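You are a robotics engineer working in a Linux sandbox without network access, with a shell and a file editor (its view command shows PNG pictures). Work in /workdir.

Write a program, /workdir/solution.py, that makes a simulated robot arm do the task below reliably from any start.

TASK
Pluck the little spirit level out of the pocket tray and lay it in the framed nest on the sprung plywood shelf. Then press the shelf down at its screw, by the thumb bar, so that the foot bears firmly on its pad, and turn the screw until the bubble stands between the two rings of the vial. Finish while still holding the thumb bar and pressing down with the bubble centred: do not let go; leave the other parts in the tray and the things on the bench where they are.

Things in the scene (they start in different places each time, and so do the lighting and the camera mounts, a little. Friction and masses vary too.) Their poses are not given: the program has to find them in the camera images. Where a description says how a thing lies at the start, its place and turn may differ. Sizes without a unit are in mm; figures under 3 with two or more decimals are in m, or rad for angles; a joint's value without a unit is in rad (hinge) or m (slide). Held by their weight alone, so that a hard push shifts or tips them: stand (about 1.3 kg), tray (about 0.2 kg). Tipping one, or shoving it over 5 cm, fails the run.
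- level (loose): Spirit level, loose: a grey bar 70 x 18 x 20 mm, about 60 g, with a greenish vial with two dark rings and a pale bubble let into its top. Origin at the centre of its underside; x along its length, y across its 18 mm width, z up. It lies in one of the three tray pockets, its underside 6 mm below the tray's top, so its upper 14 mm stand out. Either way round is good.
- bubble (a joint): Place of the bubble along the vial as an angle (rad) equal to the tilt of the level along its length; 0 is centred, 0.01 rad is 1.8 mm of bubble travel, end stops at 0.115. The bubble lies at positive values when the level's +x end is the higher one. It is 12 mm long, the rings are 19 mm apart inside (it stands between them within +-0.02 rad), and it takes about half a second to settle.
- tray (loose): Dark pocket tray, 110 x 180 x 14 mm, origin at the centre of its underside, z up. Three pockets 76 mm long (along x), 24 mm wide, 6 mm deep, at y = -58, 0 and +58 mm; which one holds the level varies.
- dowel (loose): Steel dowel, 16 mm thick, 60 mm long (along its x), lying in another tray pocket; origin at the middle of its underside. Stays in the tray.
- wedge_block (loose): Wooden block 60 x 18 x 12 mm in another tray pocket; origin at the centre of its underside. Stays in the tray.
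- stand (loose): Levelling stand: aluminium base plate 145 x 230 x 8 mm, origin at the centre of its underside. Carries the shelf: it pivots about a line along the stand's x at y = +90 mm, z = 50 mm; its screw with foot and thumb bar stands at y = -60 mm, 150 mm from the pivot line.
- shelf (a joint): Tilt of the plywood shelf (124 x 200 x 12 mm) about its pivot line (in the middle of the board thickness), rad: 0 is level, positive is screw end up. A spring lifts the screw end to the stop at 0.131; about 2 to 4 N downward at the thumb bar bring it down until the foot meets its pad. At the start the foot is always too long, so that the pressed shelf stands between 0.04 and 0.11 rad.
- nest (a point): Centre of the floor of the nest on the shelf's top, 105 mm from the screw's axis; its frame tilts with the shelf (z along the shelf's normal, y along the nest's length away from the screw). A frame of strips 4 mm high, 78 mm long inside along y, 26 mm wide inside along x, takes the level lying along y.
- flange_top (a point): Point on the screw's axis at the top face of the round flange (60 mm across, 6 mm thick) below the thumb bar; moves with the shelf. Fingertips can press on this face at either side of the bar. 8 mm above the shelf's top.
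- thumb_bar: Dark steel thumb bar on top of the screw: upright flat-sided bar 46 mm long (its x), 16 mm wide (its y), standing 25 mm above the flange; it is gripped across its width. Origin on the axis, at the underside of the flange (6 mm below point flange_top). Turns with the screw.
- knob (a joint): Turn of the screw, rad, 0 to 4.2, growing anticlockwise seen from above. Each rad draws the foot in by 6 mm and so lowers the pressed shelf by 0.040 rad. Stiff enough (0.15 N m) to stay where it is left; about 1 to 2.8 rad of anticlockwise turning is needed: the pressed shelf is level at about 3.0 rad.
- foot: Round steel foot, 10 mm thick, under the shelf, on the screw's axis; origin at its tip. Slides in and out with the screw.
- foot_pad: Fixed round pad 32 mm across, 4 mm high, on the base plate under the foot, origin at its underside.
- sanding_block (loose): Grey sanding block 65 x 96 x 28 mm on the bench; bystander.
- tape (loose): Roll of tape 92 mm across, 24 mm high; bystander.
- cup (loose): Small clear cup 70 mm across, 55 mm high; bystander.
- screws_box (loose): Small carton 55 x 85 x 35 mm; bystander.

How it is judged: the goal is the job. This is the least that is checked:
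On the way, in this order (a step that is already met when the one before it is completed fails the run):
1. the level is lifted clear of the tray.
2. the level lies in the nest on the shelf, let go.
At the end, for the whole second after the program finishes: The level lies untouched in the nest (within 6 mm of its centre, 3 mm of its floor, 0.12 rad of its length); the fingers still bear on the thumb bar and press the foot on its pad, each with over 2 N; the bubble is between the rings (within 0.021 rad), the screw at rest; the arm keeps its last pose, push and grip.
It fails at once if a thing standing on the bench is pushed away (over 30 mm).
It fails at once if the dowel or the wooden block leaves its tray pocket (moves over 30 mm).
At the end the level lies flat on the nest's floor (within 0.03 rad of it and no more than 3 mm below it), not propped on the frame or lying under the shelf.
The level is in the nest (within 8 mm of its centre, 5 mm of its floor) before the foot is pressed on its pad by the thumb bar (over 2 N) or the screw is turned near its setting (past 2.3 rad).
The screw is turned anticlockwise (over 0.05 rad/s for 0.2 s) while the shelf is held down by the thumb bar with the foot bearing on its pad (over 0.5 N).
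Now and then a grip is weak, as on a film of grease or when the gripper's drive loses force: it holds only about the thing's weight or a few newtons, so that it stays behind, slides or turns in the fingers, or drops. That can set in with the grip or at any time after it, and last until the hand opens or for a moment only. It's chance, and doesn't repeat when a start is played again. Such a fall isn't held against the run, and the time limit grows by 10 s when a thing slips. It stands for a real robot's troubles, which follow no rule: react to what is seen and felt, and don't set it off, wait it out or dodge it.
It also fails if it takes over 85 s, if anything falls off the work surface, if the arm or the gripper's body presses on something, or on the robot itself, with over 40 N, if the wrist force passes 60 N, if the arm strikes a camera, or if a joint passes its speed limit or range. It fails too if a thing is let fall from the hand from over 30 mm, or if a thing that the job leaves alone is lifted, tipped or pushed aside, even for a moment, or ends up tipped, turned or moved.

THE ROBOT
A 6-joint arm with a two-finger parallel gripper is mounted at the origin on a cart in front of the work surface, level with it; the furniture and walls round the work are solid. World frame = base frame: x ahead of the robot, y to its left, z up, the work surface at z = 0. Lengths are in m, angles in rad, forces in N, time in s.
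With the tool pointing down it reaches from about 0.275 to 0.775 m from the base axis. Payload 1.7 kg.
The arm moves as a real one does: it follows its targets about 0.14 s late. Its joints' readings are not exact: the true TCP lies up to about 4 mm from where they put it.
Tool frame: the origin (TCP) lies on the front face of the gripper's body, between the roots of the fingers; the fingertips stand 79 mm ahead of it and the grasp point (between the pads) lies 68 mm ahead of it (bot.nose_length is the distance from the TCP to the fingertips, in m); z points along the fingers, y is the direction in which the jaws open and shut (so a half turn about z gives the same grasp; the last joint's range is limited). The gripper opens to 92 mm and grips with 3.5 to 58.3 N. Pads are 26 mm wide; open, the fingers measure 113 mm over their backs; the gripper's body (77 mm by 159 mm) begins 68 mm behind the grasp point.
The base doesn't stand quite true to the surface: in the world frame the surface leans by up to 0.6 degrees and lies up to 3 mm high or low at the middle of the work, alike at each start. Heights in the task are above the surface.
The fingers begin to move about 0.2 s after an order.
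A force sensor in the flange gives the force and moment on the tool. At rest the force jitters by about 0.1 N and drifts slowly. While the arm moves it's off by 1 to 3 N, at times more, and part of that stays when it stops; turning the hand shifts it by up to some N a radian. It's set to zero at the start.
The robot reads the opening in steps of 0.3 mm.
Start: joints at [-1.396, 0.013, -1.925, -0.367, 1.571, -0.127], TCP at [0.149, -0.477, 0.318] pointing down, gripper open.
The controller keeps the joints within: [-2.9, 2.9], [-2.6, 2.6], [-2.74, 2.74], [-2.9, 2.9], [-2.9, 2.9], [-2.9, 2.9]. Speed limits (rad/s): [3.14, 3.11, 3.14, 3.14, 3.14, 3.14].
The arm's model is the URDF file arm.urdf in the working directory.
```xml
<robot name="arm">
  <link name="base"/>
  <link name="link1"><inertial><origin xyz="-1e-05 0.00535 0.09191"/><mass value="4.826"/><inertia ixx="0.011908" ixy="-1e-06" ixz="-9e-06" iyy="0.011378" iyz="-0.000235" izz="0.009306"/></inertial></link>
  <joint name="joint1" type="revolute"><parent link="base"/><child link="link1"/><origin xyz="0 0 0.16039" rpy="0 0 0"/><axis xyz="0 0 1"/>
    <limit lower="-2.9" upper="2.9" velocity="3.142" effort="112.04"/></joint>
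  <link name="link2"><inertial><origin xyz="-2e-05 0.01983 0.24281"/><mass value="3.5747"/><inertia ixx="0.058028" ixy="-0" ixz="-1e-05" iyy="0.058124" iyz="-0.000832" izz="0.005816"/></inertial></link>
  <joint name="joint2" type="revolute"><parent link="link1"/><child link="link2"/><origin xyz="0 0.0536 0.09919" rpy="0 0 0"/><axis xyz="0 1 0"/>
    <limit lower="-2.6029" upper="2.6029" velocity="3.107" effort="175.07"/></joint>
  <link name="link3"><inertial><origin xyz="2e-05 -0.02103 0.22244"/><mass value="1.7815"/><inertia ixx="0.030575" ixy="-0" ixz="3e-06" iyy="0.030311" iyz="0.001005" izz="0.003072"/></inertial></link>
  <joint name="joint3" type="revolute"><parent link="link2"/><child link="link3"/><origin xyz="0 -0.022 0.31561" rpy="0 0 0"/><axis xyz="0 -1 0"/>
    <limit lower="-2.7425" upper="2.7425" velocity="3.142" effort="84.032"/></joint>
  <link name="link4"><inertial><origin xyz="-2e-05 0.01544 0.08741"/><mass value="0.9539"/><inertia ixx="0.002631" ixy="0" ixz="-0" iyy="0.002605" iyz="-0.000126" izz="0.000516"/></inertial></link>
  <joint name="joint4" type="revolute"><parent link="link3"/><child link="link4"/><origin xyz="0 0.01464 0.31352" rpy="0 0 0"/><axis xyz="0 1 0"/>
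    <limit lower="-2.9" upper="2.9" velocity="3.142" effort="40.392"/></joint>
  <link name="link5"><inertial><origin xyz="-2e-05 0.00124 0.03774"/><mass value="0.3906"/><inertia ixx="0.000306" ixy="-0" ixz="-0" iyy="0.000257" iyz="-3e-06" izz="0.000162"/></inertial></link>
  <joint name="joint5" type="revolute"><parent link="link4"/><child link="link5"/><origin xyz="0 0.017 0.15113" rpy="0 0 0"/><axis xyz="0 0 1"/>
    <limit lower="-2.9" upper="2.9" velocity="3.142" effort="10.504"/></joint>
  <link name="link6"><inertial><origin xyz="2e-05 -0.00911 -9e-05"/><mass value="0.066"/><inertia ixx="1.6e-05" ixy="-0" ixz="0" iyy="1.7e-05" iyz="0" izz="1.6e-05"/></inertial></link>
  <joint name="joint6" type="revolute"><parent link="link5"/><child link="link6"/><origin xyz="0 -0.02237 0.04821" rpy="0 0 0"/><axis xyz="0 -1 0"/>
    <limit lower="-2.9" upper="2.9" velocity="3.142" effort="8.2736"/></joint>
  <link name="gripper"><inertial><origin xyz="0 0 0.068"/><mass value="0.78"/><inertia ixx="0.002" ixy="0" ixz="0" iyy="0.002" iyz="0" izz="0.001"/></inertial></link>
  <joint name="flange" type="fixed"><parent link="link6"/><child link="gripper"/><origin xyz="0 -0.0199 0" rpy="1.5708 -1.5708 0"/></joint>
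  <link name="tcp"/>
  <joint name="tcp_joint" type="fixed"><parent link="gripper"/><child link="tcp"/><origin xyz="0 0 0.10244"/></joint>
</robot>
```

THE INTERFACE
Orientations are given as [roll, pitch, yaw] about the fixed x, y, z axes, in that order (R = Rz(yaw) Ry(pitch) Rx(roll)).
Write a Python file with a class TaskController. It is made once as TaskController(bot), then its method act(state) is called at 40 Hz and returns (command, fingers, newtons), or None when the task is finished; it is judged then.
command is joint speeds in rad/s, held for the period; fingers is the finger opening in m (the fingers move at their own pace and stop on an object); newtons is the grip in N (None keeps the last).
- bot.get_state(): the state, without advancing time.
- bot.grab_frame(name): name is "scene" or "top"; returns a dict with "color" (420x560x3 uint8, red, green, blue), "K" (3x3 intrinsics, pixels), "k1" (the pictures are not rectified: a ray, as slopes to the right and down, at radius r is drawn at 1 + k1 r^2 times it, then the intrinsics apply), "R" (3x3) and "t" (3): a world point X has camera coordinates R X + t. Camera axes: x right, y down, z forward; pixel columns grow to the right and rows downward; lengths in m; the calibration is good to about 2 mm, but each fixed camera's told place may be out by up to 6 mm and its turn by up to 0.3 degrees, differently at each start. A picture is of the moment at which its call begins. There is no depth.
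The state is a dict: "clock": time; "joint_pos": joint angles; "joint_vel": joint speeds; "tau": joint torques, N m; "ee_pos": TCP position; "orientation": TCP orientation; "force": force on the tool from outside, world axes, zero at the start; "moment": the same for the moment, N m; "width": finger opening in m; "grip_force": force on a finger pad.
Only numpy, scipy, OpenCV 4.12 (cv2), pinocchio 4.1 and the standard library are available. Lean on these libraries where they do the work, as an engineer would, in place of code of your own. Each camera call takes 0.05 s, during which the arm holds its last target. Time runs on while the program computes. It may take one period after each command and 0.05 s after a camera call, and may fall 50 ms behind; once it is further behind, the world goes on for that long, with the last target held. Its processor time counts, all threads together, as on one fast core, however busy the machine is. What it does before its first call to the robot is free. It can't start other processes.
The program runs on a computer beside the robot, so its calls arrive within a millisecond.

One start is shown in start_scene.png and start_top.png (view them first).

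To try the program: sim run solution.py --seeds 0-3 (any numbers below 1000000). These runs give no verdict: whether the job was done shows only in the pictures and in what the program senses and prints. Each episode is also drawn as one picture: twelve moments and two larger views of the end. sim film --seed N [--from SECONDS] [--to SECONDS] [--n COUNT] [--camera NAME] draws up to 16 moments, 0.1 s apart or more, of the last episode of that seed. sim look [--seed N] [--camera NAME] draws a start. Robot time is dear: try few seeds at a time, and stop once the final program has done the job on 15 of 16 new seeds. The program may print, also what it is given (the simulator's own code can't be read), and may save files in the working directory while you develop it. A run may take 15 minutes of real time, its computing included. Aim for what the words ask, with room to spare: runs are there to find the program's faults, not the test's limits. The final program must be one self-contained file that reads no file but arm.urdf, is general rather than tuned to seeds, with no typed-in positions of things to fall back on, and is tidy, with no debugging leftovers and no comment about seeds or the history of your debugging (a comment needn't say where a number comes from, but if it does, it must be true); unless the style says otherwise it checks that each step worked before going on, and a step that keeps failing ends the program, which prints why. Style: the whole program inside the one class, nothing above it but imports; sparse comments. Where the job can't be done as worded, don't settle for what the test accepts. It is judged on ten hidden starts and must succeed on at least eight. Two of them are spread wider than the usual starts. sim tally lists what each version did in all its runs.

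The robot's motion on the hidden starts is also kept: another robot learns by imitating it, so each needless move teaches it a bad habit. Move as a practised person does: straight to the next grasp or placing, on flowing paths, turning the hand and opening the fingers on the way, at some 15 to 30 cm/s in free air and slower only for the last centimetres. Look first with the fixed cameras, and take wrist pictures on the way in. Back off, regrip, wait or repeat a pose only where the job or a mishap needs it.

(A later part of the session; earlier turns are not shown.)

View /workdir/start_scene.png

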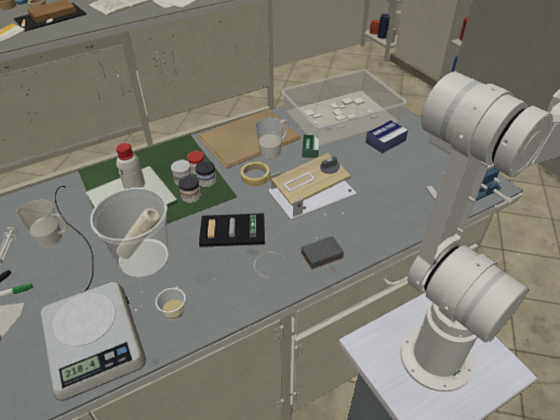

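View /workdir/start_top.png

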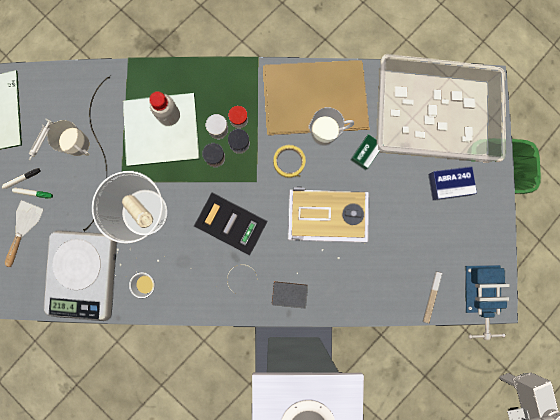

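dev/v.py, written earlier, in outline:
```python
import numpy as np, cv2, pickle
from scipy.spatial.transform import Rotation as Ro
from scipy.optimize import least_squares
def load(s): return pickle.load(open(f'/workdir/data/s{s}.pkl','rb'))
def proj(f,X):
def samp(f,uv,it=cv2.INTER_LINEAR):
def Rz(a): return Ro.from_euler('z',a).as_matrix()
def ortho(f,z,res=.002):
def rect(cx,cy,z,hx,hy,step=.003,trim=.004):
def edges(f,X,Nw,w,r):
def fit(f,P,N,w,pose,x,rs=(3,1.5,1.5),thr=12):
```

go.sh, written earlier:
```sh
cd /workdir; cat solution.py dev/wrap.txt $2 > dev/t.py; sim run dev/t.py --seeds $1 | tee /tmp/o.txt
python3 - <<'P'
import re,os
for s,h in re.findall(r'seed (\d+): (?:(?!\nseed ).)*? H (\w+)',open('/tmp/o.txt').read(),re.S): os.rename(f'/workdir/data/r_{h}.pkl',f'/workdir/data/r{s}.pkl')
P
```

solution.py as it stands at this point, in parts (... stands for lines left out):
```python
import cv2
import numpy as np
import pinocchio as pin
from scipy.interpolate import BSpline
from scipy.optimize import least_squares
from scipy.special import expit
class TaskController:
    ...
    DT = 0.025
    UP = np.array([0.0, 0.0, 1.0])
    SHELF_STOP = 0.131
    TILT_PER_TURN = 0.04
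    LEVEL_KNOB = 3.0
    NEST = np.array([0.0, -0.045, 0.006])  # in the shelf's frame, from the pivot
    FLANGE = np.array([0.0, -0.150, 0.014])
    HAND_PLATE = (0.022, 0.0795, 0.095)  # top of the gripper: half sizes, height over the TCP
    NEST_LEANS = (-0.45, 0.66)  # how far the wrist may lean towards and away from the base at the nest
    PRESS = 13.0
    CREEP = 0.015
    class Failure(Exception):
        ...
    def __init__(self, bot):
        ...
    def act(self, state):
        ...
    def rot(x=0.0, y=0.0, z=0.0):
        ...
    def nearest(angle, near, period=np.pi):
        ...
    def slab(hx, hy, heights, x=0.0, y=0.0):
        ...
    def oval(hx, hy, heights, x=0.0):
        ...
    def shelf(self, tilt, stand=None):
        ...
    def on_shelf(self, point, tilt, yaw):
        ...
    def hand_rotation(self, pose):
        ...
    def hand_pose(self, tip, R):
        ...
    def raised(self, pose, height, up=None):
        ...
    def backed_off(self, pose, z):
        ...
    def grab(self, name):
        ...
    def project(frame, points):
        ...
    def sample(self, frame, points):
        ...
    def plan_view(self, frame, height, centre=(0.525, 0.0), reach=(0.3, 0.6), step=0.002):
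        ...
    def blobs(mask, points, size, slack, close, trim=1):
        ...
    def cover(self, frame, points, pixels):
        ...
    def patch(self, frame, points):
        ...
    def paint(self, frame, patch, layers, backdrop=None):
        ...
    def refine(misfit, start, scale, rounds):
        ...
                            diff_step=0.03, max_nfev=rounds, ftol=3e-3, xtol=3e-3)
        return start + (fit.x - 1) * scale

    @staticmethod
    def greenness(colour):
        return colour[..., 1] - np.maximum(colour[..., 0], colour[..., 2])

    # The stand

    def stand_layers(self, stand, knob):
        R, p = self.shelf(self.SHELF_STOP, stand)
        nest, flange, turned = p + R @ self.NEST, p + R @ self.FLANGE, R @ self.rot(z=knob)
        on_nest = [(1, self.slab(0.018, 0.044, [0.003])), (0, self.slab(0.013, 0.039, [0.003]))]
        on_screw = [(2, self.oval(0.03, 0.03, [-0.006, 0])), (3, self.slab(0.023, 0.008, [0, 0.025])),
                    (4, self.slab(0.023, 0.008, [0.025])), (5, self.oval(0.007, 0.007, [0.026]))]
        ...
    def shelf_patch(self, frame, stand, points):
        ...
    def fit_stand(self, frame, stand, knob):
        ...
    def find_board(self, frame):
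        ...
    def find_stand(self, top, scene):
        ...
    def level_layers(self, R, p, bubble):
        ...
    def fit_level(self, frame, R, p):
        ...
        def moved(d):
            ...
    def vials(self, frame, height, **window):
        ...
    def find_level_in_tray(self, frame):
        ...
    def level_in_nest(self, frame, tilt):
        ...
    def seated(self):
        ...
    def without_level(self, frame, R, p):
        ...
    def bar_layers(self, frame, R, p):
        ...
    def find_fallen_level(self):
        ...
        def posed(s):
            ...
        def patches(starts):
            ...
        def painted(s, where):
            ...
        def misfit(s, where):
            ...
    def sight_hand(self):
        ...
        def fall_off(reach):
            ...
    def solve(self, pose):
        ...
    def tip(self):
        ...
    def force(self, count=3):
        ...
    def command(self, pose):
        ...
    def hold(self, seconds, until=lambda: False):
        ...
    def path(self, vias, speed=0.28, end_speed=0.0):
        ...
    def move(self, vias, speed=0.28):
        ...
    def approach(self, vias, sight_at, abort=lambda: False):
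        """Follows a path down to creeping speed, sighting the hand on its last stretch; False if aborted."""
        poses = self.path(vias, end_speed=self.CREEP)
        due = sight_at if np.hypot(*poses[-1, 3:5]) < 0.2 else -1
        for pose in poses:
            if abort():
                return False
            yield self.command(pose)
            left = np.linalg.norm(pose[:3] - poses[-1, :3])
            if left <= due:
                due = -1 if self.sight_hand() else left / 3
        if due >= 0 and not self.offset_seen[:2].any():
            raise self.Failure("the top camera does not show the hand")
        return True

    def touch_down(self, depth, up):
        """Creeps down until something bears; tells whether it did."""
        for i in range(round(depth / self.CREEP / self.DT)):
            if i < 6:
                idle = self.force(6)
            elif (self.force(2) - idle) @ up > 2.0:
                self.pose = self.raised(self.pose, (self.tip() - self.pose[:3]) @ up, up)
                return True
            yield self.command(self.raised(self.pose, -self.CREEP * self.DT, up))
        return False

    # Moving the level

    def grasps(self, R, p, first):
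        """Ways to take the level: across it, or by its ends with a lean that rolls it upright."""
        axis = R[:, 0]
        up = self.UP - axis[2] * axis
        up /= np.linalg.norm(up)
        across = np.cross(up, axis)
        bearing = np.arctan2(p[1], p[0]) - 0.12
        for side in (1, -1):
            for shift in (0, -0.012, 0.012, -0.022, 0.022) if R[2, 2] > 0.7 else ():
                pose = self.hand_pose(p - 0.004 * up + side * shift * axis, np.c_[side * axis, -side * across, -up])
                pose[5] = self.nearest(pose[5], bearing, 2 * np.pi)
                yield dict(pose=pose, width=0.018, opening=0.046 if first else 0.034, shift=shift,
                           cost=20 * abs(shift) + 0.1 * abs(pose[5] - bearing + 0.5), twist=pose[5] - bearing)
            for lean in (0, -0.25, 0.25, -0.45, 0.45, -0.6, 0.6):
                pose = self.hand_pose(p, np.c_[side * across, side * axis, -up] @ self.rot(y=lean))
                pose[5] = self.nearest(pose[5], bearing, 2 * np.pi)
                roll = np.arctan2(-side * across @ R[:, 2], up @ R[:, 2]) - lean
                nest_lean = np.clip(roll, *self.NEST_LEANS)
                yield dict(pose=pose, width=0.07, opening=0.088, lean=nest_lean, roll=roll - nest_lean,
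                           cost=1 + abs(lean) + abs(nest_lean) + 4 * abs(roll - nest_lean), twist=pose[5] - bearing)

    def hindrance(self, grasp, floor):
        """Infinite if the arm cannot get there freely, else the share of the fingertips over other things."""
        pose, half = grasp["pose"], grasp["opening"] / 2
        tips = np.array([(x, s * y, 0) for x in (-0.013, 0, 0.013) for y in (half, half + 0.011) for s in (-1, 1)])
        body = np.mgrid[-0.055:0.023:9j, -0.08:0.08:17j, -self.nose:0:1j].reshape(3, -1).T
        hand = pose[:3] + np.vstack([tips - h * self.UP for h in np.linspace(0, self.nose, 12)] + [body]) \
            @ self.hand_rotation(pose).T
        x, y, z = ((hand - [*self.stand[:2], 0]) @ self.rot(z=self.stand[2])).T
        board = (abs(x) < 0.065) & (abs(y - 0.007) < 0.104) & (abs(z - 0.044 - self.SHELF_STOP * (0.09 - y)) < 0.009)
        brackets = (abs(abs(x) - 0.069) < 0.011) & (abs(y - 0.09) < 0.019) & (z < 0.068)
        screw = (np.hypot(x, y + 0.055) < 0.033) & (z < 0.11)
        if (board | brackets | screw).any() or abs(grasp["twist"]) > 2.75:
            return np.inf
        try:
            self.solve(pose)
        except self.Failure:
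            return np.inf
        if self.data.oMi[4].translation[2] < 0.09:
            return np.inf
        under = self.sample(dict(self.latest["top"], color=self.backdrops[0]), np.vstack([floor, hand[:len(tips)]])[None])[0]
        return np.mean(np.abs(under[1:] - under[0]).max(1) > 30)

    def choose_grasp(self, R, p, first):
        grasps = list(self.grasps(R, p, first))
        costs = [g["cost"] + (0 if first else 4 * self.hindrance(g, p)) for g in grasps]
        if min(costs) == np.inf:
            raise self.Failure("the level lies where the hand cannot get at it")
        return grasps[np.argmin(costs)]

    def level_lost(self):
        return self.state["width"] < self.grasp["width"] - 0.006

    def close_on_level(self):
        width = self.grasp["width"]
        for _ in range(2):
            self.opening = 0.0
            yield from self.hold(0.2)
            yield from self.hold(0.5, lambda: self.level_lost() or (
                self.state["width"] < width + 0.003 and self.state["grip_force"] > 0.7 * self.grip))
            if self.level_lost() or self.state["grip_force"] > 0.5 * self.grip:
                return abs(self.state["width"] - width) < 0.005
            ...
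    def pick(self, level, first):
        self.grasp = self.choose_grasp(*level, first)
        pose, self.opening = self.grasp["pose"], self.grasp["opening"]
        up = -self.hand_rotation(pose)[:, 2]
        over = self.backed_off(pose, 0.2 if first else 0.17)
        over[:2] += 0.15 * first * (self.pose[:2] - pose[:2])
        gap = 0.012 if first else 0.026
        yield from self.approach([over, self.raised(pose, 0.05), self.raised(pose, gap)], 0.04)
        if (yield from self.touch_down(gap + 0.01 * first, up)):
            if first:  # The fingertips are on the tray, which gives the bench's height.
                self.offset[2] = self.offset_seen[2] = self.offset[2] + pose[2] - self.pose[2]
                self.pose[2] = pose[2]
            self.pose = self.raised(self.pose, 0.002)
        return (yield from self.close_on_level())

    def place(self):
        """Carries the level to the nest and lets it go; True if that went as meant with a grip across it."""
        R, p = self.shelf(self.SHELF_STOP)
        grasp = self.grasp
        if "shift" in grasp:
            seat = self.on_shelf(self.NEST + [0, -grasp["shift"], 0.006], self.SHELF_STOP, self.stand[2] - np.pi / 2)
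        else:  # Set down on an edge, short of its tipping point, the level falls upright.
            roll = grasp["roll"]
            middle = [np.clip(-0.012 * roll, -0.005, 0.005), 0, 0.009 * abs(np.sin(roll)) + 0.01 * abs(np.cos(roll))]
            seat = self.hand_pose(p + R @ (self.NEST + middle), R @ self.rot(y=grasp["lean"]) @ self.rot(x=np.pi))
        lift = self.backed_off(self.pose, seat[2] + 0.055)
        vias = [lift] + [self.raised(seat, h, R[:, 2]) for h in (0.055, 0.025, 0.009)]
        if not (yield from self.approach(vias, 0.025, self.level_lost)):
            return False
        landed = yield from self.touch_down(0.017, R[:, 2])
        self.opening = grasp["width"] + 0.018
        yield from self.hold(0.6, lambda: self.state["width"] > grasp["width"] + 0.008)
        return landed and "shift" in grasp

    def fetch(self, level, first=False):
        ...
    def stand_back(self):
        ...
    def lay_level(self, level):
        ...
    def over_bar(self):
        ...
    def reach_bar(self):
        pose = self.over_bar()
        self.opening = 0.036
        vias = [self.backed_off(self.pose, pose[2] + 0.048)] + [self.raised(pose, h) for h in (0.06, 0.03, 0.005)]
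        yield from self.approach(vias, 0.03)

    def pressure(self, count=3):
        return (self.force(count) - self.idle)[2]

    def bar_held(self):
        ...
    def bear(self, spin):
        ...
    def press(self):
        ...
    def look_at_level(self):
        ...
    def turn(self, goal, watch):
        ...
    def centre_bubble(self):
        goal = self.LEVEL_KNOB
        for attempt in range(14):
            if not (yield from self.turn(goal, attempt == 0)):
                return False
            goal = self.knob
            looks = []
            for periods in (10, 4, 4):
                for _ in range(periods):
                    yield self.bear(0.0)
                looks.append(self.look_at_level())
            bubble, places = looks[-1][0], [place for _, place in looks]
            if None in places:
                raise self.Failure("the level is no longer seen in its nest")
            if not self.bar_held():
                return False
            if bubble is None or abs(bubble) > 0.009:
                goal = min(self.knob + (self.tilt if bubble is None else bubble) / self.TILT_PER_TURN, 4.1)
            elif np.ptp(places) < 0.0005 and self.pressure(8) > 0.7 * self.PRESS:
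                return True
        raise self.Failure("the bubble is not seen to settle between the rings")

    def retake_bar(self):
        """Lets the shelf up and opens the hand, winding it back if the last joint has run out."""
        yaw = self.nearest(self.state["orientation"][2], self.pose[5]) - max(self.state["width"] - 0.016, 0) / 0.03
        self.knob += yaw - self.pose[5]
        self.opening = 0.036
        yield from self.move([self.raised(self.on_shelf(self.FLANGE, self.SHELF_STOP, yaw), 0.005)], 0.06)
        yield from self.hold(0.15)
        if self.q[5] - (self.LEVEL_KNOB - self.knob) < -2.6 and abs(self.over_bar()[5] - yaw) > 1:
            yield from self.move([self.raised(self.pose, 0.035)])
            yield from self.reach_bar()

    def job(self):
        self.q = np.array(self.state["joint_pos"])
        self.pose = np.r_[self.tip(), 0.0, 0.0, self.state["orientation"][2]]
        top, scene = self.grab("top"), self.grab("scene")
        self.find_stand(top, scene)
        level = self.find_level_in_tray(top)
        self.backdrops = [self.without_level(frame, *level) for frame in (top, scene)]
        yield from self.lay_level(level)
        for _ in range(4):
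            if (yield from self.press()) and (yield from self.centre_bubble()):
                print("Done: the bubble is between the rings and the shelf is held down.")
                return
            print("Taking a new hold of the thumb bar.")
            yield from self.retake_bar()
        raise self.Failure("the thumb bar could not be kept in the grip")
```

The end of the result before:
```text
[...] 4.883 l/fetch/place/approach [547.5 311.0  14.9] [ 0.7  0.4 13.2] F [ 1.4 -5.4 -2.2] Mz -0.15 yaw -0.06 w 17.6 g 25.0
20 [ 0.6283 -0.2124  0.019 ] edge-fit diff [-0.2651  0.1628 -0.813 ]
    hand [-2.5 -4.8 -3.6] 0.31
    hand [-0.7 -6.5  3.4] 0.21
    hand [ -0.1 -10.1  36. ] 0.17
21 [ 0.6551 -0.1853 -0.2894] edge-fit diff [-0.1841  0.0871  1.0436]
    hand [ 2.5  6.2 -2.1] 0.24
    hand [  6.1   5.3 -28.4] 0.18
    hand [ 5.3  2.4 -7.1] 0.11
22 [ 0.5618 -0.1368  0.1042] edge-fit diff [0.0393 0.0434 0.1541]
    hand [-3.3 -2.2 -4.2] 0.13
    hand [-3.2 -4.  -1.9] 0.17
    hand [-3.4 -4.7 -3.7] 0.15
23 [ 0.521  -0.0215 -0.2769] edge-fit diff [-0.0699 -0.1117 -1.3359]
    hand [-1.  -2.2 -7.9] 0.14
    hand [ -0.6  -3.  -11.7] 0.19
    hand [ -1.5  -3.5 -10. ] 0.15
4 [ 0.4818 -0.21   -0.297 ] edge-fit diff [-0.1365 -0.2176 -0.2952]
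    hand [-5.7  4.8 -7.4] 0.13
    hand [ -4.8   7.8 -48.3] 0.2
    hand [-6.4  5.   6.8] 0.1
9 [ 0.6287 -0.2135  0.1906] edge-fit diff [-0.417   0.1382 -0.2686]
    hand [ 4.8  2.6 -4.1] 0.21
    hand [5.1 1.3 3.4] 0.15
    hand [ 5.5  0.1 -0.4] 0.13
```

```bash
cd /workdir; sim film --seed 22 --from 4.4 --to 4.5 --n 1 --camera top; cd dev; cat > bk.py <<'E'
import sys; from v import *
rows=[]
for s in (22,1,5,8):
    d=pickle.load(open(f'/workdir/data/r{s}.pkl','rb')); row=[]
    for k in (0,1):
        f=d['shots'][k][2]; o=proj(f,np.array([.55,.43,.08])).astype(int)-[75,55]
        row.append(cv2.resize(f['color'][o[1]:o[1]+110,o[0]:o[0]+150,::-1],None,fx=3,fy=3,interpolation=cv2.INTER_CUBIC))
    rows.append(np.hstack(row))
    if s==22:
        f=d['shots'][2][2]
    t=np.linspace(0,2*np.pi,90)
    def sc(x):
        P=np.c_[x[0]+x[2]*np.cos(t),x[1]+x[2]*np.sin(t),0*t+x[3]]
        return -sum(samp(d['shots'][k][2],proj(d['shots'][k][2],P[None])).min(-1).mean() for k in (0,1))
    from scipy.optimize import differential_evolution as de
    print(s,de(sc,[(.5,.6),(.44,.54),(.07,.12),(.08,.22)],seed=0,maxiter=40,popsize=12,polish=False).x)
cv2.imwrite('/tmp/a.png',np.vstack([np.hstack(rows[:2]),np.hstack(rows[2:])]))
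E
python3 bk.py
```

View /tmp/a.png

```text
picture: /workdir/pics/part_2_22.png
22 [0.5054 0.5389 0.0926 0.0997]
1 [0.5001 0.538  0.0965 0.1158]
5 [0.5889 0.479  0.0872 0.1929]
8 [0.5985 0.4716 0.088  0.1891]
```

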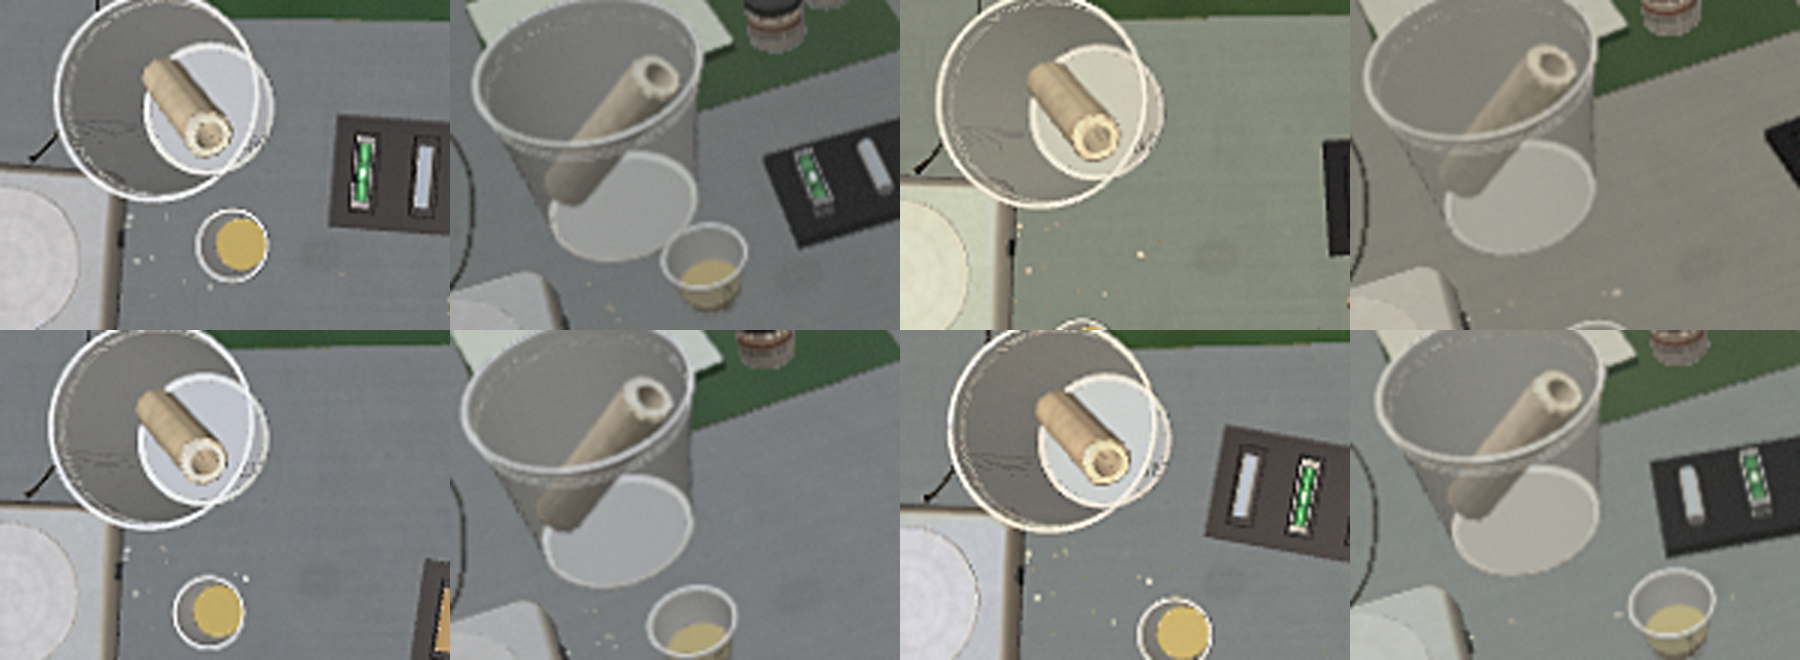

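```bash
cd /workdir; python3 - <<'E'
s=open('solution.py').read()
def rep(a,b):
    global s
    assert s.count(a)==1,a
    s=s.replace(a,b)
def between(a,b,new):
    global s
    i=s.index(a); j=s.index(b,i); s=s[:i]+new+s[j:]
rep('''    # The stand
''','''    def find_buckets(self, frame):
        """Wide pale rims, as (x, y, radius), taken to stand as high as the gripper's body."""
        view, points = self.plan_view(frame, 0.19, reach=(0.35, 0.7), step=0.003)
        lines = cv2.morphologyEx(view.min(-1), cv2.MORPH_TOPHAT, np.ones((7, 7))).clip(0, 50)
        circles = cv2.HoughCircles((5 * lines).astype(np.uint8), cv2.HOUGH_GRADIENT, 1, 3,
                                   param1=200, param2=14, minRadius=22, maxRadius=42)
        pale, rims = cv2.dilate(lines, np.ones((3, 3))) > 25, []
        turn = np.arange(60) * np.pi / 30
        for u, v, r in [] if circles is None else circles[0, :300]:
            rows, columns = np.round([v + r * np.sin(turn), u + r * np.cos(turn)]).astype(int)
            if pale[rows.clip(0, len(pale) - 1), columns.clip(0, pale.shape[1] - 1)].mean() > 0.85:
                rims.append(np.r_[points[0, 0, :2] + 0.003 * np.array([u, v]), 0.003 * r])
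        return rims

    # The stand
''')
between("    def grasps(","    def level_lost",'''    def grasps(self, R, p, first):
        """Ways to take the level: across it, or by its ends with a lean that clears or rights it."""
        axis = R[:, 0]
        up = self.UP - axis[2] * axis
        up /= np.linalg.norm(up)
        across = np.cross(up, axis)
        for side in (1, -1):
            for shift in (0, -0.012, 0.012, -0.022, 0.022) if R[2, 2] > 0.7 else ():
                pose = self.hand_pose(p - 0.004 * up + side * shift * axis, np.c_[side * axis, -side * across, -up])
                yield dict(pose=pose, width=0.018, opening=0.046 if first else 0.034, shift=shift, cost=40 * abs(shift))
            for lean in (0, -0.25, 0.25, -0.45, 0.45, -0.6, 0.6):
                rise = 0.013 * abs(np.sin(lean)) - 0.004
                pose = self.hand_pose(p + rise * up, np.c_[side * across, side * axis, -up] @ self.rot(y=lean))
                roll = np.arctan2(-side * across @ R[:, 2], up @ R[:, 2]) - lean
                nest_lean = np.clip(roll, *self.NEST_LEANS)
                yield dict(pose=pose, width=0.07, opening=0.088, rise=rise, lean=nest_lean, roll=roll - nest_lean,
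                           cost=0.8 + 1.5 * abs(lean) + abs(nest_lean) + 4 * abs(roll - nest_lean))

    def hindrance(self, grasp, floor):
        """Infinite if the arm cannot get there; else grows near a bucket and with fingertips over other things."""
        pose, half = grasp["pose"], grasp["opening"] / 2
        try:
            if abs(self.solve(pose)[5]) > 2.8 or self.data.oMi[4].translation[2] < 0.09:
                return np.inf
        except self.Failure:
            return np.inf
        tips = np.array([(x, s * y, 0) for x in (-0.013, 0, 0.013) for y in (half, half + 0.011) for s in (-1, 1)])
        fingers = [tips - h * self.UP for h in np.linspace(0, self.nose, 12)]
        body = np.mgrid[-0.055:0.022:8j, -0.08:0.08:17j, -self.nose:0:1j].reshape(3, -1).T
        body = body[(body[:, 0] > -0.023) | (abs(body[:, 1]) < 0.025)]
        hand = pose[:3] + np.vstack([*fingers, body, body - 0.09 * self.UP]) @ self.hand_rotation(pose).T
        x, y, z = ((hand - [*self.stand[:2], 0]) @ self.rot(z=self.stand[2])).T
        board = (abs(x) < 0.065) & (abs(y - 0.007) < 0.104) & (abs(z - 0.044 - self.SHELF_STOP * (0.09 - y)) < 0.009)
        brackets = (abs(abs(x) - 0.069) < 0.011) & (abs(y - 0.09) < 0.019) & (z < 0.068)
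        screw = (np.hypot(x, y + 0.055) < 0.033) & (z < 0.11)
        if (board | brackets | screw).any():
            return np.inf
        gap = min([np.hypot(*(hand[:, :2] - rim[:2]).T).min() - rim[2] for rim in self.buckets] + [0.018])
        cost = 200 * (0.018 - gap)
        if floor is not None:
            backdrop = dict(self.latest["top"], color=self.backdrops[0])
            under = self.sample(backdrop, np.vstack([floor, hand[:len(tips)]])[None])[0]
            cost += 4 * np.mean(np.abs(under[1:] - under[0]).max(1) > 30)
        return cost

    def choose_grasp(self, R, p, first):
        bearing = np.arctan2(p[1], p[0])
        grasps = list(self.grasps(R, p, first))
        for grasp in grasps:
            grasp["pose"][5] = self.nearest(grasp["pose"][5], bearing, 2 * np.pi)
            grasp["cost"] += 0.1 * abs(grasp["pose"][5] - bearing + 0.8) + self.hindrance(grasp, None if first else p)
        best = min(grasps, key=lambda g: g["cost"])
        if best["cost"] == np.inf:
            raise self.Failure("the level lies where the hand cannot get at it")
        return best

''')
rep('''            middle = [np.clip(-0.012 * roll, -0.005, 0.005), 0, 0.009 * abs(np.sin(roll)) + 0.01 * abs(np.cos(roll))]
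            seat = self.hand_pose(p + R @ (self.NEST + middle), R @ self.rot(y=grasp["lean"]) @ self.rot(x=np.pi))
''','''            height = 0.009 * abs(np.sin(roll)) + 0.01 * abs(np.cos(roll)) + grasp["rise"]
            tip = self.NEST + [np.clip(-0.012 * roll, -0.005, 0.005), 0, height]
            seat = self.hand_pose(p + R @ tip, R @ self.rot(y=grasp["lean"]) @ self.rot(x=np.pi))
''')
rep('''        return landed and "shift" in grasp
''','''        return landed and abs(grasp.get("roll", 0)) < 0.1
''')
rep("True if that went as meant with a grip across it.","True if it was set down flat.")
rep('''        self.opening = 0.036
        vias = [self.backed_off(self.pose, pose[2] + 0.048)] + [self.raised(pose, h) for h in (0.06, 0.03, 0.005)]
        yield from self.approach(vias, 0.03)
''','''        vias = [self.backed_off(self.pose, pose[2] + 0.048)] + [self.raised(pose, h) for h in (0.06, 0.03, 0.005)]
        for command in self.approach(vias, 0.03):
            if self.pose[2] > pose[2] + 0.02:
                self.opening = 0.036
            yield command
''')
rep('''        self.backdrops = [''','''        self.buckets = self.find_buckets(top)
        self.backdrops = [''')
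rep("< 0.0005 and","< 0.0003 and")
rep('''            if first:  # The fingertips are on the tray, which gives the bench's height.
                self.offset[2] = self.offset_seen[2] = self.offset[2] + pose[2] - self.pose[2]
                self.pose[2] = pose[2]
''','''            if first:  # The fingertips are on the tray, which gives the bench's height.
                self.offset[2] = self.offset_seen[2] = pose[2] - self.pose[2]
                self.pose[2] = pose[2]
''')
open('solution.py','w').write(s)
s=open('dev/wrap.txt').read()
rep("if not a[2]: s.say","if not a[2] or r.get('shift',1)!=0: s.say")
open('dev/wrap.txt','w').write(s)
E
cat > dev/off3.py <<'E'
import sys,time,os; sys.path.insert(0,'/workdir'); os.chdir('/workdir')
from v import *
from solution import TaskController
rng=np.random.default_rng(1)
for s in range(24):
    if s<20: d=load(s)
    else: r=pickle.load(open(f'data/r{s}.pkl','rb')); d=dict(top=r['shots'][0][2],scene=r['shots'][1][2],st=r['shots'][0][1])
    out=''
    for g in (.6,1.25,1):
        class B:
            nose_length=.0793
            def grab_frame(s,n): return dict(d[n],color=(d[n]['color']*float(g)).clip(0,255).astype('u1'))
        c=TaskController(B()); c.q=d['st']['joint_pos']; top=c.grab('top'); t=time.time(); c.buckets=c.find_buckets(top); t1=time.time()-t; out+=' %d'%len(c.buckets)
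    c.find_stand(top,c.grab('scene')); L=c.find_level_in_tray(top); t=time.time(); g=c.choose_grasp(*L,True)
    print(s,out,[b.round(3).tolist() for b in c.buckets][:3],L[1][:2],'yaw %.2f'%g['pose'][5],g.get('shift'),g.get('lean'),'cost %.2f t %.3f %.3f'%(g['cost'],t1,time.time()-t))
for x,y,a in [(.56,.33,0),(.58,.35,0),(.58,.37,.3),(.56,.35,.77),(.56,.35,-.77),(.6,.33,-.5),(.5,.38,-.5)]:
    g=c.choose_grasp(Rz(a),np.array([x,y,.018]),True); print(x,y,a,{k:np.round(v,3).tolist() for k,v in g.items()})
E
cd dev; python3 off3.py
```

```text
0  1 0 1 [[0.615, 0.471, 0.091]] [0.5757 0.274 ] yaw -0.07 0 None cost 0.03 t 0.016 0.011
1  1 0 1 [[0.606, 0.478, 0.09]] [0.5239 0.1689] yaw 0.02 0 None cost 0.05 t 0.018 0.013
2  1 1 1 [[0.612, 0.471, 0.088]] [0.5553 0.1515] yaw -0.44 0 None cost 0.01 t 0.020 0.010
3  1 0 1 [[0.608, 0.466, 0.091]] [0.5313 0.2928] yaw -0.27 0 None cost 0.32 t 0.018 0.010
4  3 0 1 [[0.608, 0.469, 0.088]] [0.4309 0.1568] yaw -0.35 0 None cost 0.01 t 0.020 0.011
5  1 1 1 [[0.606, 0.469, 0.087]] [0.4214 0.1747] yaw -0.16 0 None cost 0.02 t 0.020 0.010
6  2 1 2 [[0.608, 0.466, 0.088], [0.608, 0.474, 0.088]] [0.4628 0.1299] yaw -0.48 0 None cost 0.00 t 0.023 0.010
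7  1 1 1 [[0.606, 0.469, 0.09]] [0.5044 0.3328] yaw 0.42 0 None cost 0.06 t 0.020 0.010
8  1 1 1 [[0.608, 0.469, 0.091]] [0.5505 0.2734] yaw -0.21 0 None cost 0.01 t 0.021 0.010
9  0 1 1 [[0.615, 0.466, 0.081]] [0.5894 0.2086] yaw 0.38 0 None cost 0.08 t 0.022 0.019
10  2 0 1 [[0.615, 0.471, 0.088]] [0.4822 0.1174] yaw -0.00 0 None cost 0.06 t 0.019 0.009
11  2 1 1 [[0.603, 0.469, 0.091]] [0.4866 0.18  ] yaw -0.79 0 None cost 0.03 t 0.018 0.010
12  1 1 1 [[0.606, 0.471, 0.088]] [0.43   0.2781] yaw 0.17 0 None cost 0.04 t 0.018 0.010
13  2 1 1 [[0.615, 0.478, 0.087]] [0.4    0.2272] yaw -0.09 0 None cost 0.02 t 0.017 0.018
14  1 0 1 [[0.606, 0.481, 0.088]] [0.449  0.3109] yaw 0.43 0 None cost 0.06 t 0.018 0.011
15  1 0 2 [[0.608, 0.471, 0.091], [0.608, 0.463, 0.083]] [0.4906 0.0886] yaw -0.13 0 None cost 0.05 t 0.018 0.010
16  1 0 1 [[0.606, 0.466, 0.091]] [0.5031 0.293 ] yaw 0.79 0 None cost 0.11 t 0.018 0.011
17  0 1 1 [[0.603, 0.474, 0.087]] [0.4458 0.3058] yaw 0.16 0 None cost 0.04 t 0.017 0.011
18  1 1 1 [[0.612, 0.471, 0.091]] [0.5348 0.2831] yaw 0.27 0 None cost 0.06 t 0.019 0.010
19  1 1 2 [[0.612, 0.471, 0.088], [0.612, 0.481, 0.088]] [0.5255 0.2326] yaw 0.01 0 None cost 0.04 t 0.025 0.011
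20  1 1 1 [[0.612, 0.463, 0.088]] [0.5831 0.1524] yaw 0.02 0 None cost 0.06 t 0.019 0.011
21  1 1 1 [[0.615, 0.478, 0.091]] [0.5019 0.2236] yaw -0.25 0 None cost 0.01 t 0.020 0.011
22  1 1 1 [[0.608, 0.466, 0.091]] [0.5481 0.312 ] yaw 1.51 None 0.0 cost 0.98 t 0.018 0.011
23  2 1 1 [[0.615, 0.466, 0.088]] [0.4591 0.2916] yaw -0.34 0 None cost 0.01 t 0.018 0.011
0.56 0.33 0 {'pose': [0.56, 0.33, 0.014, 0.0, -0.0, 1.571], 'width': 0.07, 'opening': 0.088, 'rise': -0.004, 'lean': 0.0, 'roll': 0.0, 'cost': 0.984}
0.58 0.35 0 {'pose': [0.58, 0.35, 0.017, 0.25, -0.0, 1.571], 'width': 0.07, 'opening': 0.088, 'rise': -0.001, 'lean': -0.25, 'roll': 0.0, 'cost': 2.059}
0.58 0.37 0.3 {'pose': [0.58, 0.37, 0.017, 0.239, 0.074, 1.871], 'width': 0.07, 'opening': 0.088, 'rise': -0.001, 'lean': -0.25, 'roll': 0.0, 'cost': 9.011}
0.56 0.35 0.77 {'pose': [0.551, 0.342, 0.014, 0.0, 0.0, 0.77], 'width': 0.018, 'opening': 0.046, 'shift': -0.012, 'cost': 0.581}
0.56 0.35 -0.77 {'pose': [0.56, 0.35, 0.017, 0.179, -0.174, 0.801], 'width': 0.07, 'opening': 0.088, 'rise': -0.001, 'lean': -0.25, 'roll': 0.0, 'cost': 1.529}
0.6 0.33 -0.5 {'pose': [0.6, 0.33, 0.014, 0.0, -0.0, 1.071], 'width': 0.07, 'opening': 0.088, 'rise': -0.004, 'lean': 0.0, 'roll': 0.0, 'cost': 1.279}
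0.5 0.38 -0.5 {'pose': [0.5, 0.38, 0.014, 0.0, -0.0, 1.071], 'width': 0.07, 'opening': 0.088, 'rise': -0.004, 'lean': 0.0, 'roll': 0.0, 'cost': 0.922}
```

```bash
cd /workdir; python3 - <<'E'
s=open('solution.py').read()
def rep(a,b):
    global s
    assert s.count(a)==1,a
    s=s.replace(a,b)
rep("np.ones((7, 7))).clip(0, 50)","np.ones((7, 7))).clip(0, 40)")
rep("(5 * lines)","(6 * lines)")
rep("1, 3,\n                                   param1=200, param2=14","1, 2,\n                                   param1=300, param2=10")
rep("np.ones((3, 3))) > 25","np.ones((3, 3))) > 22")
rep(".mean() > 0.85:",".mean() > 0.8:")
rep("circles[0, :300]","circles[0, :500]")
i=s.index("        poses = self.path(vias, end_speed=self.CREEP)"); j=s.index("    def touch_down")
s=s[:i]+'''        poses = self.path(vias, end_speed=self.CREEP)
        left = np.linalg.norm(poses[:, :3] - poses[-1, :3], axis=1)
        upright = np.hypot(*poses[:, 3:5].T) < 0.27
        due = max(sight_at, left[upright].min()) if upright.any() else -1
        for pose, distance, in_view in zip(poses, left, upright):
            if abort():
                return False
            yield self.command(pose)
            if in_view and distance <= due:
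                due = -1 if self.sight_hand() else distance / 3
        if not self.offset_seen[:2].any():
            raise self.Failure("the top camera does not show the hand")
        return True

'''+s[j:]
open('solution.py','w').write(s)
E
(cd dev; python3 off3.py | cut -c1-190 | head -24)
cat > dev/ends.txt <<'E'

Logged = TaskController
class TaskController(Logged):
    def grasps(s,R,p,first):
        want=[-.25,0,-.45,.25][int(abs(s.stand[0])*1e5)%4]
        for g in Logged.grasps(s,R,p,first):
            if not first or abs(g.get('lean',9)-want)<.01 and abs(g['roll'])<.01: yield g
E
bash dev/go.sh 22 | grep -v drawn; bash dev/go.sh 24-27 dev/ends.txt | grep -v drawn
```

```text
0  3 1 4 [[0.621, 0.471, 0.088], [0.615, 0.469, 0.088], [0.615, 0.463, 0.083]] [0.5757 0.274 ] yaw -0.07 0 None cost 0.03 t 0.028 0.012
1  1 1 4 [[0.606, 0.478, 0.092], [0.606, 0.471, 0.087], [0.6, 0.478, 0.086]] [0.5239 0.1689] yaw 0.02 0 None cost 0.05 t 0.031 0.010
2  6 1 4 [[0.615, 0.471, 0.091], [0.608, 0.474, 0.088], [0.608, 0.469, 0.087]] [0.5553 0.1515] yaw -0.44 0 None cost 0.01 t 0.032 0.011
3  3 2 1 [[0.612, 0.466, 0.091]] [0.5313 0.2928] yaw -0.27 0 None cost 0.18 t 0.030 0.010
4  5 3 5 [[0.603, 0.474, 0.088], [0.606, 0.46, 0.086], [0.608, 0.478, 0.087]] [0.4309 0.1568] yaw -0.35 0 None cost 0.01 t 0.036 0.011
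5  2 3 1 [[0.612, 0.466, 0.087]] [0.4214 0.1747] yaw -0.16 0 None cost 0.02 t 0.032 0.010
6  5 3 4 [[0.608, 0.471, 0.088], [0.608, 0.466, 0.087], [0.608, 0.46, 0.084]] [0.4628 0.1299] yaw -0.48 0 None cost 0.00 t 0.032 0.011
7  4 4 2 [[0.603, 0.471, 0.088], [0.606, 0.466, 0.091]] [0.5044 0.3328] yaw 0.42 0 None cost 0.06 t 0.033 0.011
8  2 2 2 [[0.608, 0.463, 0.088], [0.612, 0.474, 0.087]] [0.5505 0.2734] yaw -0.21 0 None cost 0.01 t 0.030 0.011
9  4 2 3 [[0.615, 0.46, 0.086], [0.615, 0.469, 0.091], [0.615, 0.481, 0.085]] [0.5894 0.2086] yaw 0.38 0 None cost 0.08 t 0.033 0.011
10  3 1 3 [[0.608, 0.474, 0.09], [0.608, 0.466, 0.089], [0.617, 0.471, 0.088]] [0.4822 0.1174] yaw -0.00 0 None cost 0.06 t 0.028 0.010
11  1 4 3 [[0.603, 0.466, 0.088], [0.596, 0.466, 0.086], [0.606, 0.471, 0.086]] [0.4866 0.18  ] yaw -0.79 0 None cost 0.03 t 0.031 0.011
12  4 3 2 [[0.606, 0.474, 0.088], [0.603, 0.469, 0.086]] [0.43   0.2781] yaw 0.17 0 None cost 0.04 t 0.030 0.011
13  2 2 4 [[0.617, 0.471, 0.093], [0.617, 0.478, 0.088], [0.612, 0.474, 0.088]] [0.4    0.2272] yaw -0.09 0 None cost 0.02 t 0.029 0.011
14  2 2 3 [[0.606, 0.481, 0.088], [0.608, 0.474, 0.087], [0.6, 0.474, 0.088]] [0.449  0.3109] yaw 0.43 0 None cost 0.06 t 0.029 0.011
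15  4 2 4 [[0.608, 0.471, 0.091], [0.608, 0.466, 0.08], [0.615, 0.474, 0.087]] [0.4906 0.0886] yaw -0.13 0 None cost 0.05 t 0.028 0.011
16  3 2 2 [[0.606, 0.466, 0.091], [0.608, 0.46, 0.086]] [0.5031 0.293 ] yaw 0.79 0 None cost 0.11 t 0.029 0.014
17  3 2 2 [[0.606, 0.474, 0.091], [0.596, 0.471, 0.087]] [0.4458 0.3058] yaw 0.16 0 None cost 0.04 t 0.028 0.011
18  3 1 2 [[0.612, 0.471, 0.091], [0.606, 0.471, 0.088]] [0.5348 0.2831] yaw 0.27 0 None cost 0.06 t 0.032 0.011
19  3 1 3 [[0.612, 0.471, 0.088], [0.612, 0.478, 0.091], [0.617, 0.474, 0.088]] [0.5255 0.2326] yaw 0.01 0 None cost 0.04 t 0.031 0.010
20  3 2 1 [[0.612, 0.466, 0.087]] [0.5831 0.1524] yaw 0.02 0 None cost 0.06 t 0.029 0.010
21  5 2 4 [[0.617, 0.469, 0.086], [0.612, 0.478, 0.088], [0.617, 0.481, 0.088]] [0.5019 0.2236] yaw -0.25 0 None cost 0.01 t 0.032 0.011
22  4 2 2 [[0.608, 0.466, 0.091], [0.612, 0.46, 0.087]] [0.5481 0.312 ] yaw 1.51 None 0.0 cost 0.98 t 0.033 0.011
23  5 4 4 [[0.612, 0.471, 0.087], [0.612, 0.463, 0.09], [0.606, 0.46, 0.084]] [0.4591 0.2916] yaw -0.34 0 None cost 0.01 t 0.029 0.012
seed 22: ran (16.45 s, 0.12 s of it while the program computed)
  peaks (forces smoothed over 0.04 s; joint_speed as a share of its limit): {'wrist_N': 15.75, 'joint_speed': 0.56}
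  printed:
    0.23 grasp {'pose': [0.548, 0.312, 0.014, 0.0, -0.0, 1.508], 'width': 0.07, 'opening': 0.088, 'rise': -0.004, 'lean': 0.0, 'roll': 0.0, 'cost': 0.979}
    4.12 sight True [-3.2 -2.6  0. ]
    7.78 sight True [-3.5 -3.9 -4.4]
    11.05 sight True [-3.4 -4.9 -4.4]
    11.35 nest [ 1.4 -0.8] yaw -0.020 bubble None tilt 0.131 knob 0.62
    13.97 nest [1.4 0. ] yaw -0.014 bubble 0.027 tilt 0.029 knob 2.51
    14.85 nest [1.4 0.1] yaw -0.014 bubble 0.0011 tilt 0.010 knob 2.96
    15.00 nest [1.3 0. ] yaw -0.013 bubble -0.0028 tilt 0.010 knob 2.96
    15.15 nest [1.3 0. ] yaw -0.013 bubble -0.0027 tilt 0.010 knob 2.96
    Done: the bubble is between the rings and the shelf is held down.
    15.15 end maxF 18.5 F [ 1.8 -5.1 12.5] w 0.0158 g 35.1 H af9567
1 run
seed 24: ran (14.72 s, 0.14 s of it while the program computed)
  peaks (forces smoothed over 0.04 s; joint_speed as a share of its limit): {'wrist_N': 16.57, 'joint_speed': 0.6}
  printed:
    0.24 grasp {'pose': [0.5, 0.148, 0.017, -0.25, 0.004, -1.587], 'width': 0.07, 'opening': 0.088, 'rise': -0.001, 'lean': -0.25, 'roll': 0.0, 'cost': 1.533}
    3.37 sight True [-4.8  7.5  0. ]
    6.24 sight True [-5.9  6.6 -3.7]
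    9.64 sight True [-3.1  6.2 -3.7]
    9.94 nest [-0.8 -0.7] yaw 0.026 bubble None tilt 0.131 knob 1.07
    12.29 nest [-1.9  0.3] yaw 0.058 bubble 0.0247 tilt 0.033 knob 2.48
    13.12 nest [-1.8 -0.1] yaw 0.056 bubble -0.0003 tilt 0.017 knob 2.87
    13.27 nest [-1.8 -0.1] yaw 0.056 bubble -0.0003 tilt 0.017 knob 2.87
    13.42 nest [-1.8 -0.1] yaw 0.056 bubble -0.0004 tilt 0.017 knob 2.87
    Done: the bubble is between the rings and the shelf is held down.
    13.42 end maxF 19.0 F [ 3.5 -4.7 12.8] w 0.0158 g 35.0 H 74fe67
seed 25: ran (15.2 s, 0.15 s of it while the program computed)
  peaks (forces smoothed over 0.04 s; joint_speed as a share of its limit): {'wrist_N': 16.85, 'joint_speed': 0.55}
  printed:
    0.25 grasp {'pose': [0.495, 0.174, 0.017, -0.231, -0.095, -1.181], 'width': 0.07, 'opening': 0.088, 'rise': -0.001, 'lean': -0.25, 'roll': 0.0, 'cost': 1.497}
    3.40 sight True [-7.4 -0.6  0. ]
    6.15 sight True [-7.4 -0.6 -3.6]
    9.82 sight True [-5.1 -0.7 -3.6]
    10.12 nest [ 0.2 -1.1] yaw -0.015 bubble None tilt 0.131 knob 0.59
    12.75 nest [-0.7 -1.3] yaw 0.020 bubble 0.0261 tilt 0.028 knob 2.51
    13.60 nest [-0.9 -1.4] yaw 0.011 bubble -0.0013 tilt 0.011 knob 2.94
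    13.75 nest [-0.9 -1.4] yaw 0.011 bubble -0.004 tilt 0.011 knob 2.94
    13.90 nest [-0.9 -1.4] yaw 0.011 bubble -0.0039 tilt 0.011 knob 2.94
    Done: the bubble is between the rings and the shelf is held down.
    13.90 end maxF 19.4 F [ 5.5  0.3 14. ] w 0.0158 g 35.0 H 8dfd39
seed 26: ran (15.05 s, 0.15 s of it while the program computed)
  peaks (forces smoothed over 0.04 s; joint_speed as a share of its limit): {'wrist_N': 20.81, 'joint_speed': 0.47}
  printed:
    0.25 grasp {'pose': [0.448, 0.362, 0.017, 0.242, -0.063, -1.824], 'width': 0.07, 'opening': 0.088, 'rise': -0.001, 'lean': 0.25, 'roll': 0.0, 'cost': 1.595}
    3.80 sight True [-8.2  3.6  0. ]
    7.40 sight True [-6.8  7.3 -3.9]
    10.15 sight True [-8.4  5.6 -3.9]
    10.45 nest [-0.3 -1.4] yaw 0.000 bubble None tilt 0.131 knob 1.71
    12.55 nest [-0.5 -1.6] yaw 0.015 bubble 0.0289 tilt 0.032 knob 2.49
    13.45 nest [-0.5 -1.2] yaw 0.010 bubble 0.001 tilt 0.012 knob 2.98
    13.60 nest [-0.6 -1.2] yaw 0.011 bubble -0.0033 tilt 0.012 knob 2.98
    13.75 nest [-0.6 -1.2] yaw 0.010 bubble -0.005 tilt 0.012 knob 2.98
    Done: the bubble is between the rings and the shelf is held down.
    13.75 end maxF 22.4 F [-0.  -5.8 12.7] w 0.0158 g 35.0 H 3fec53
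seed 27: ran (15.32 s, 0.12 s of it while the program computed)
  peaks (forces smoothed over 0.04 s; joint_speed as a share of its limit): {'wrist_N': 16.32, 'joint_speed': 0.5}
  printed:
    0.23 grasp {'pose': [0.554, 0.335, 0.014, 0.0, -0.0, 1.217], 'width': 0.07, 'opening': 0.088, 'rise': -0.004, 'lean': 0.0, 'roll': 0.0, 'cost': 0.947}
    4.15 sight True [1.4 1.3 0. ]
    7.72 sight True [ 3.4  0.9 -4.5]
    10.50 sight True [ 9.8  0.1 -4.5]
    10.80 nest [ 2.  -1.6] yaw -0.008 bubble None tilt 0.131 knob 1.65
    12.88 nest [-1.6 -2. ] yaw -0.043 bubble 0.0261 tilt 0.034 knob 2.49
    13.72 nest [-2.1 -1.9] yaw -0.049 bubble 0.0 tilt 0.017 knob 2.92
    13.88 nest [-2.1 -1.9] yaw -0.051 bubble -0.0033 tilt 0.017 knob 2.92
    14.03 nest [-2.1 -1.9] yaw -0.051 bubble -0.0037 tilt 0.017 knob 2.92
    Done: the bubble is between the rings and the shelf is held down.
    14.03 end maxF 18.2 F [ 5.1  1.3 13.1] w 0.0158 g 35.1 H 6643d0
4 run
```

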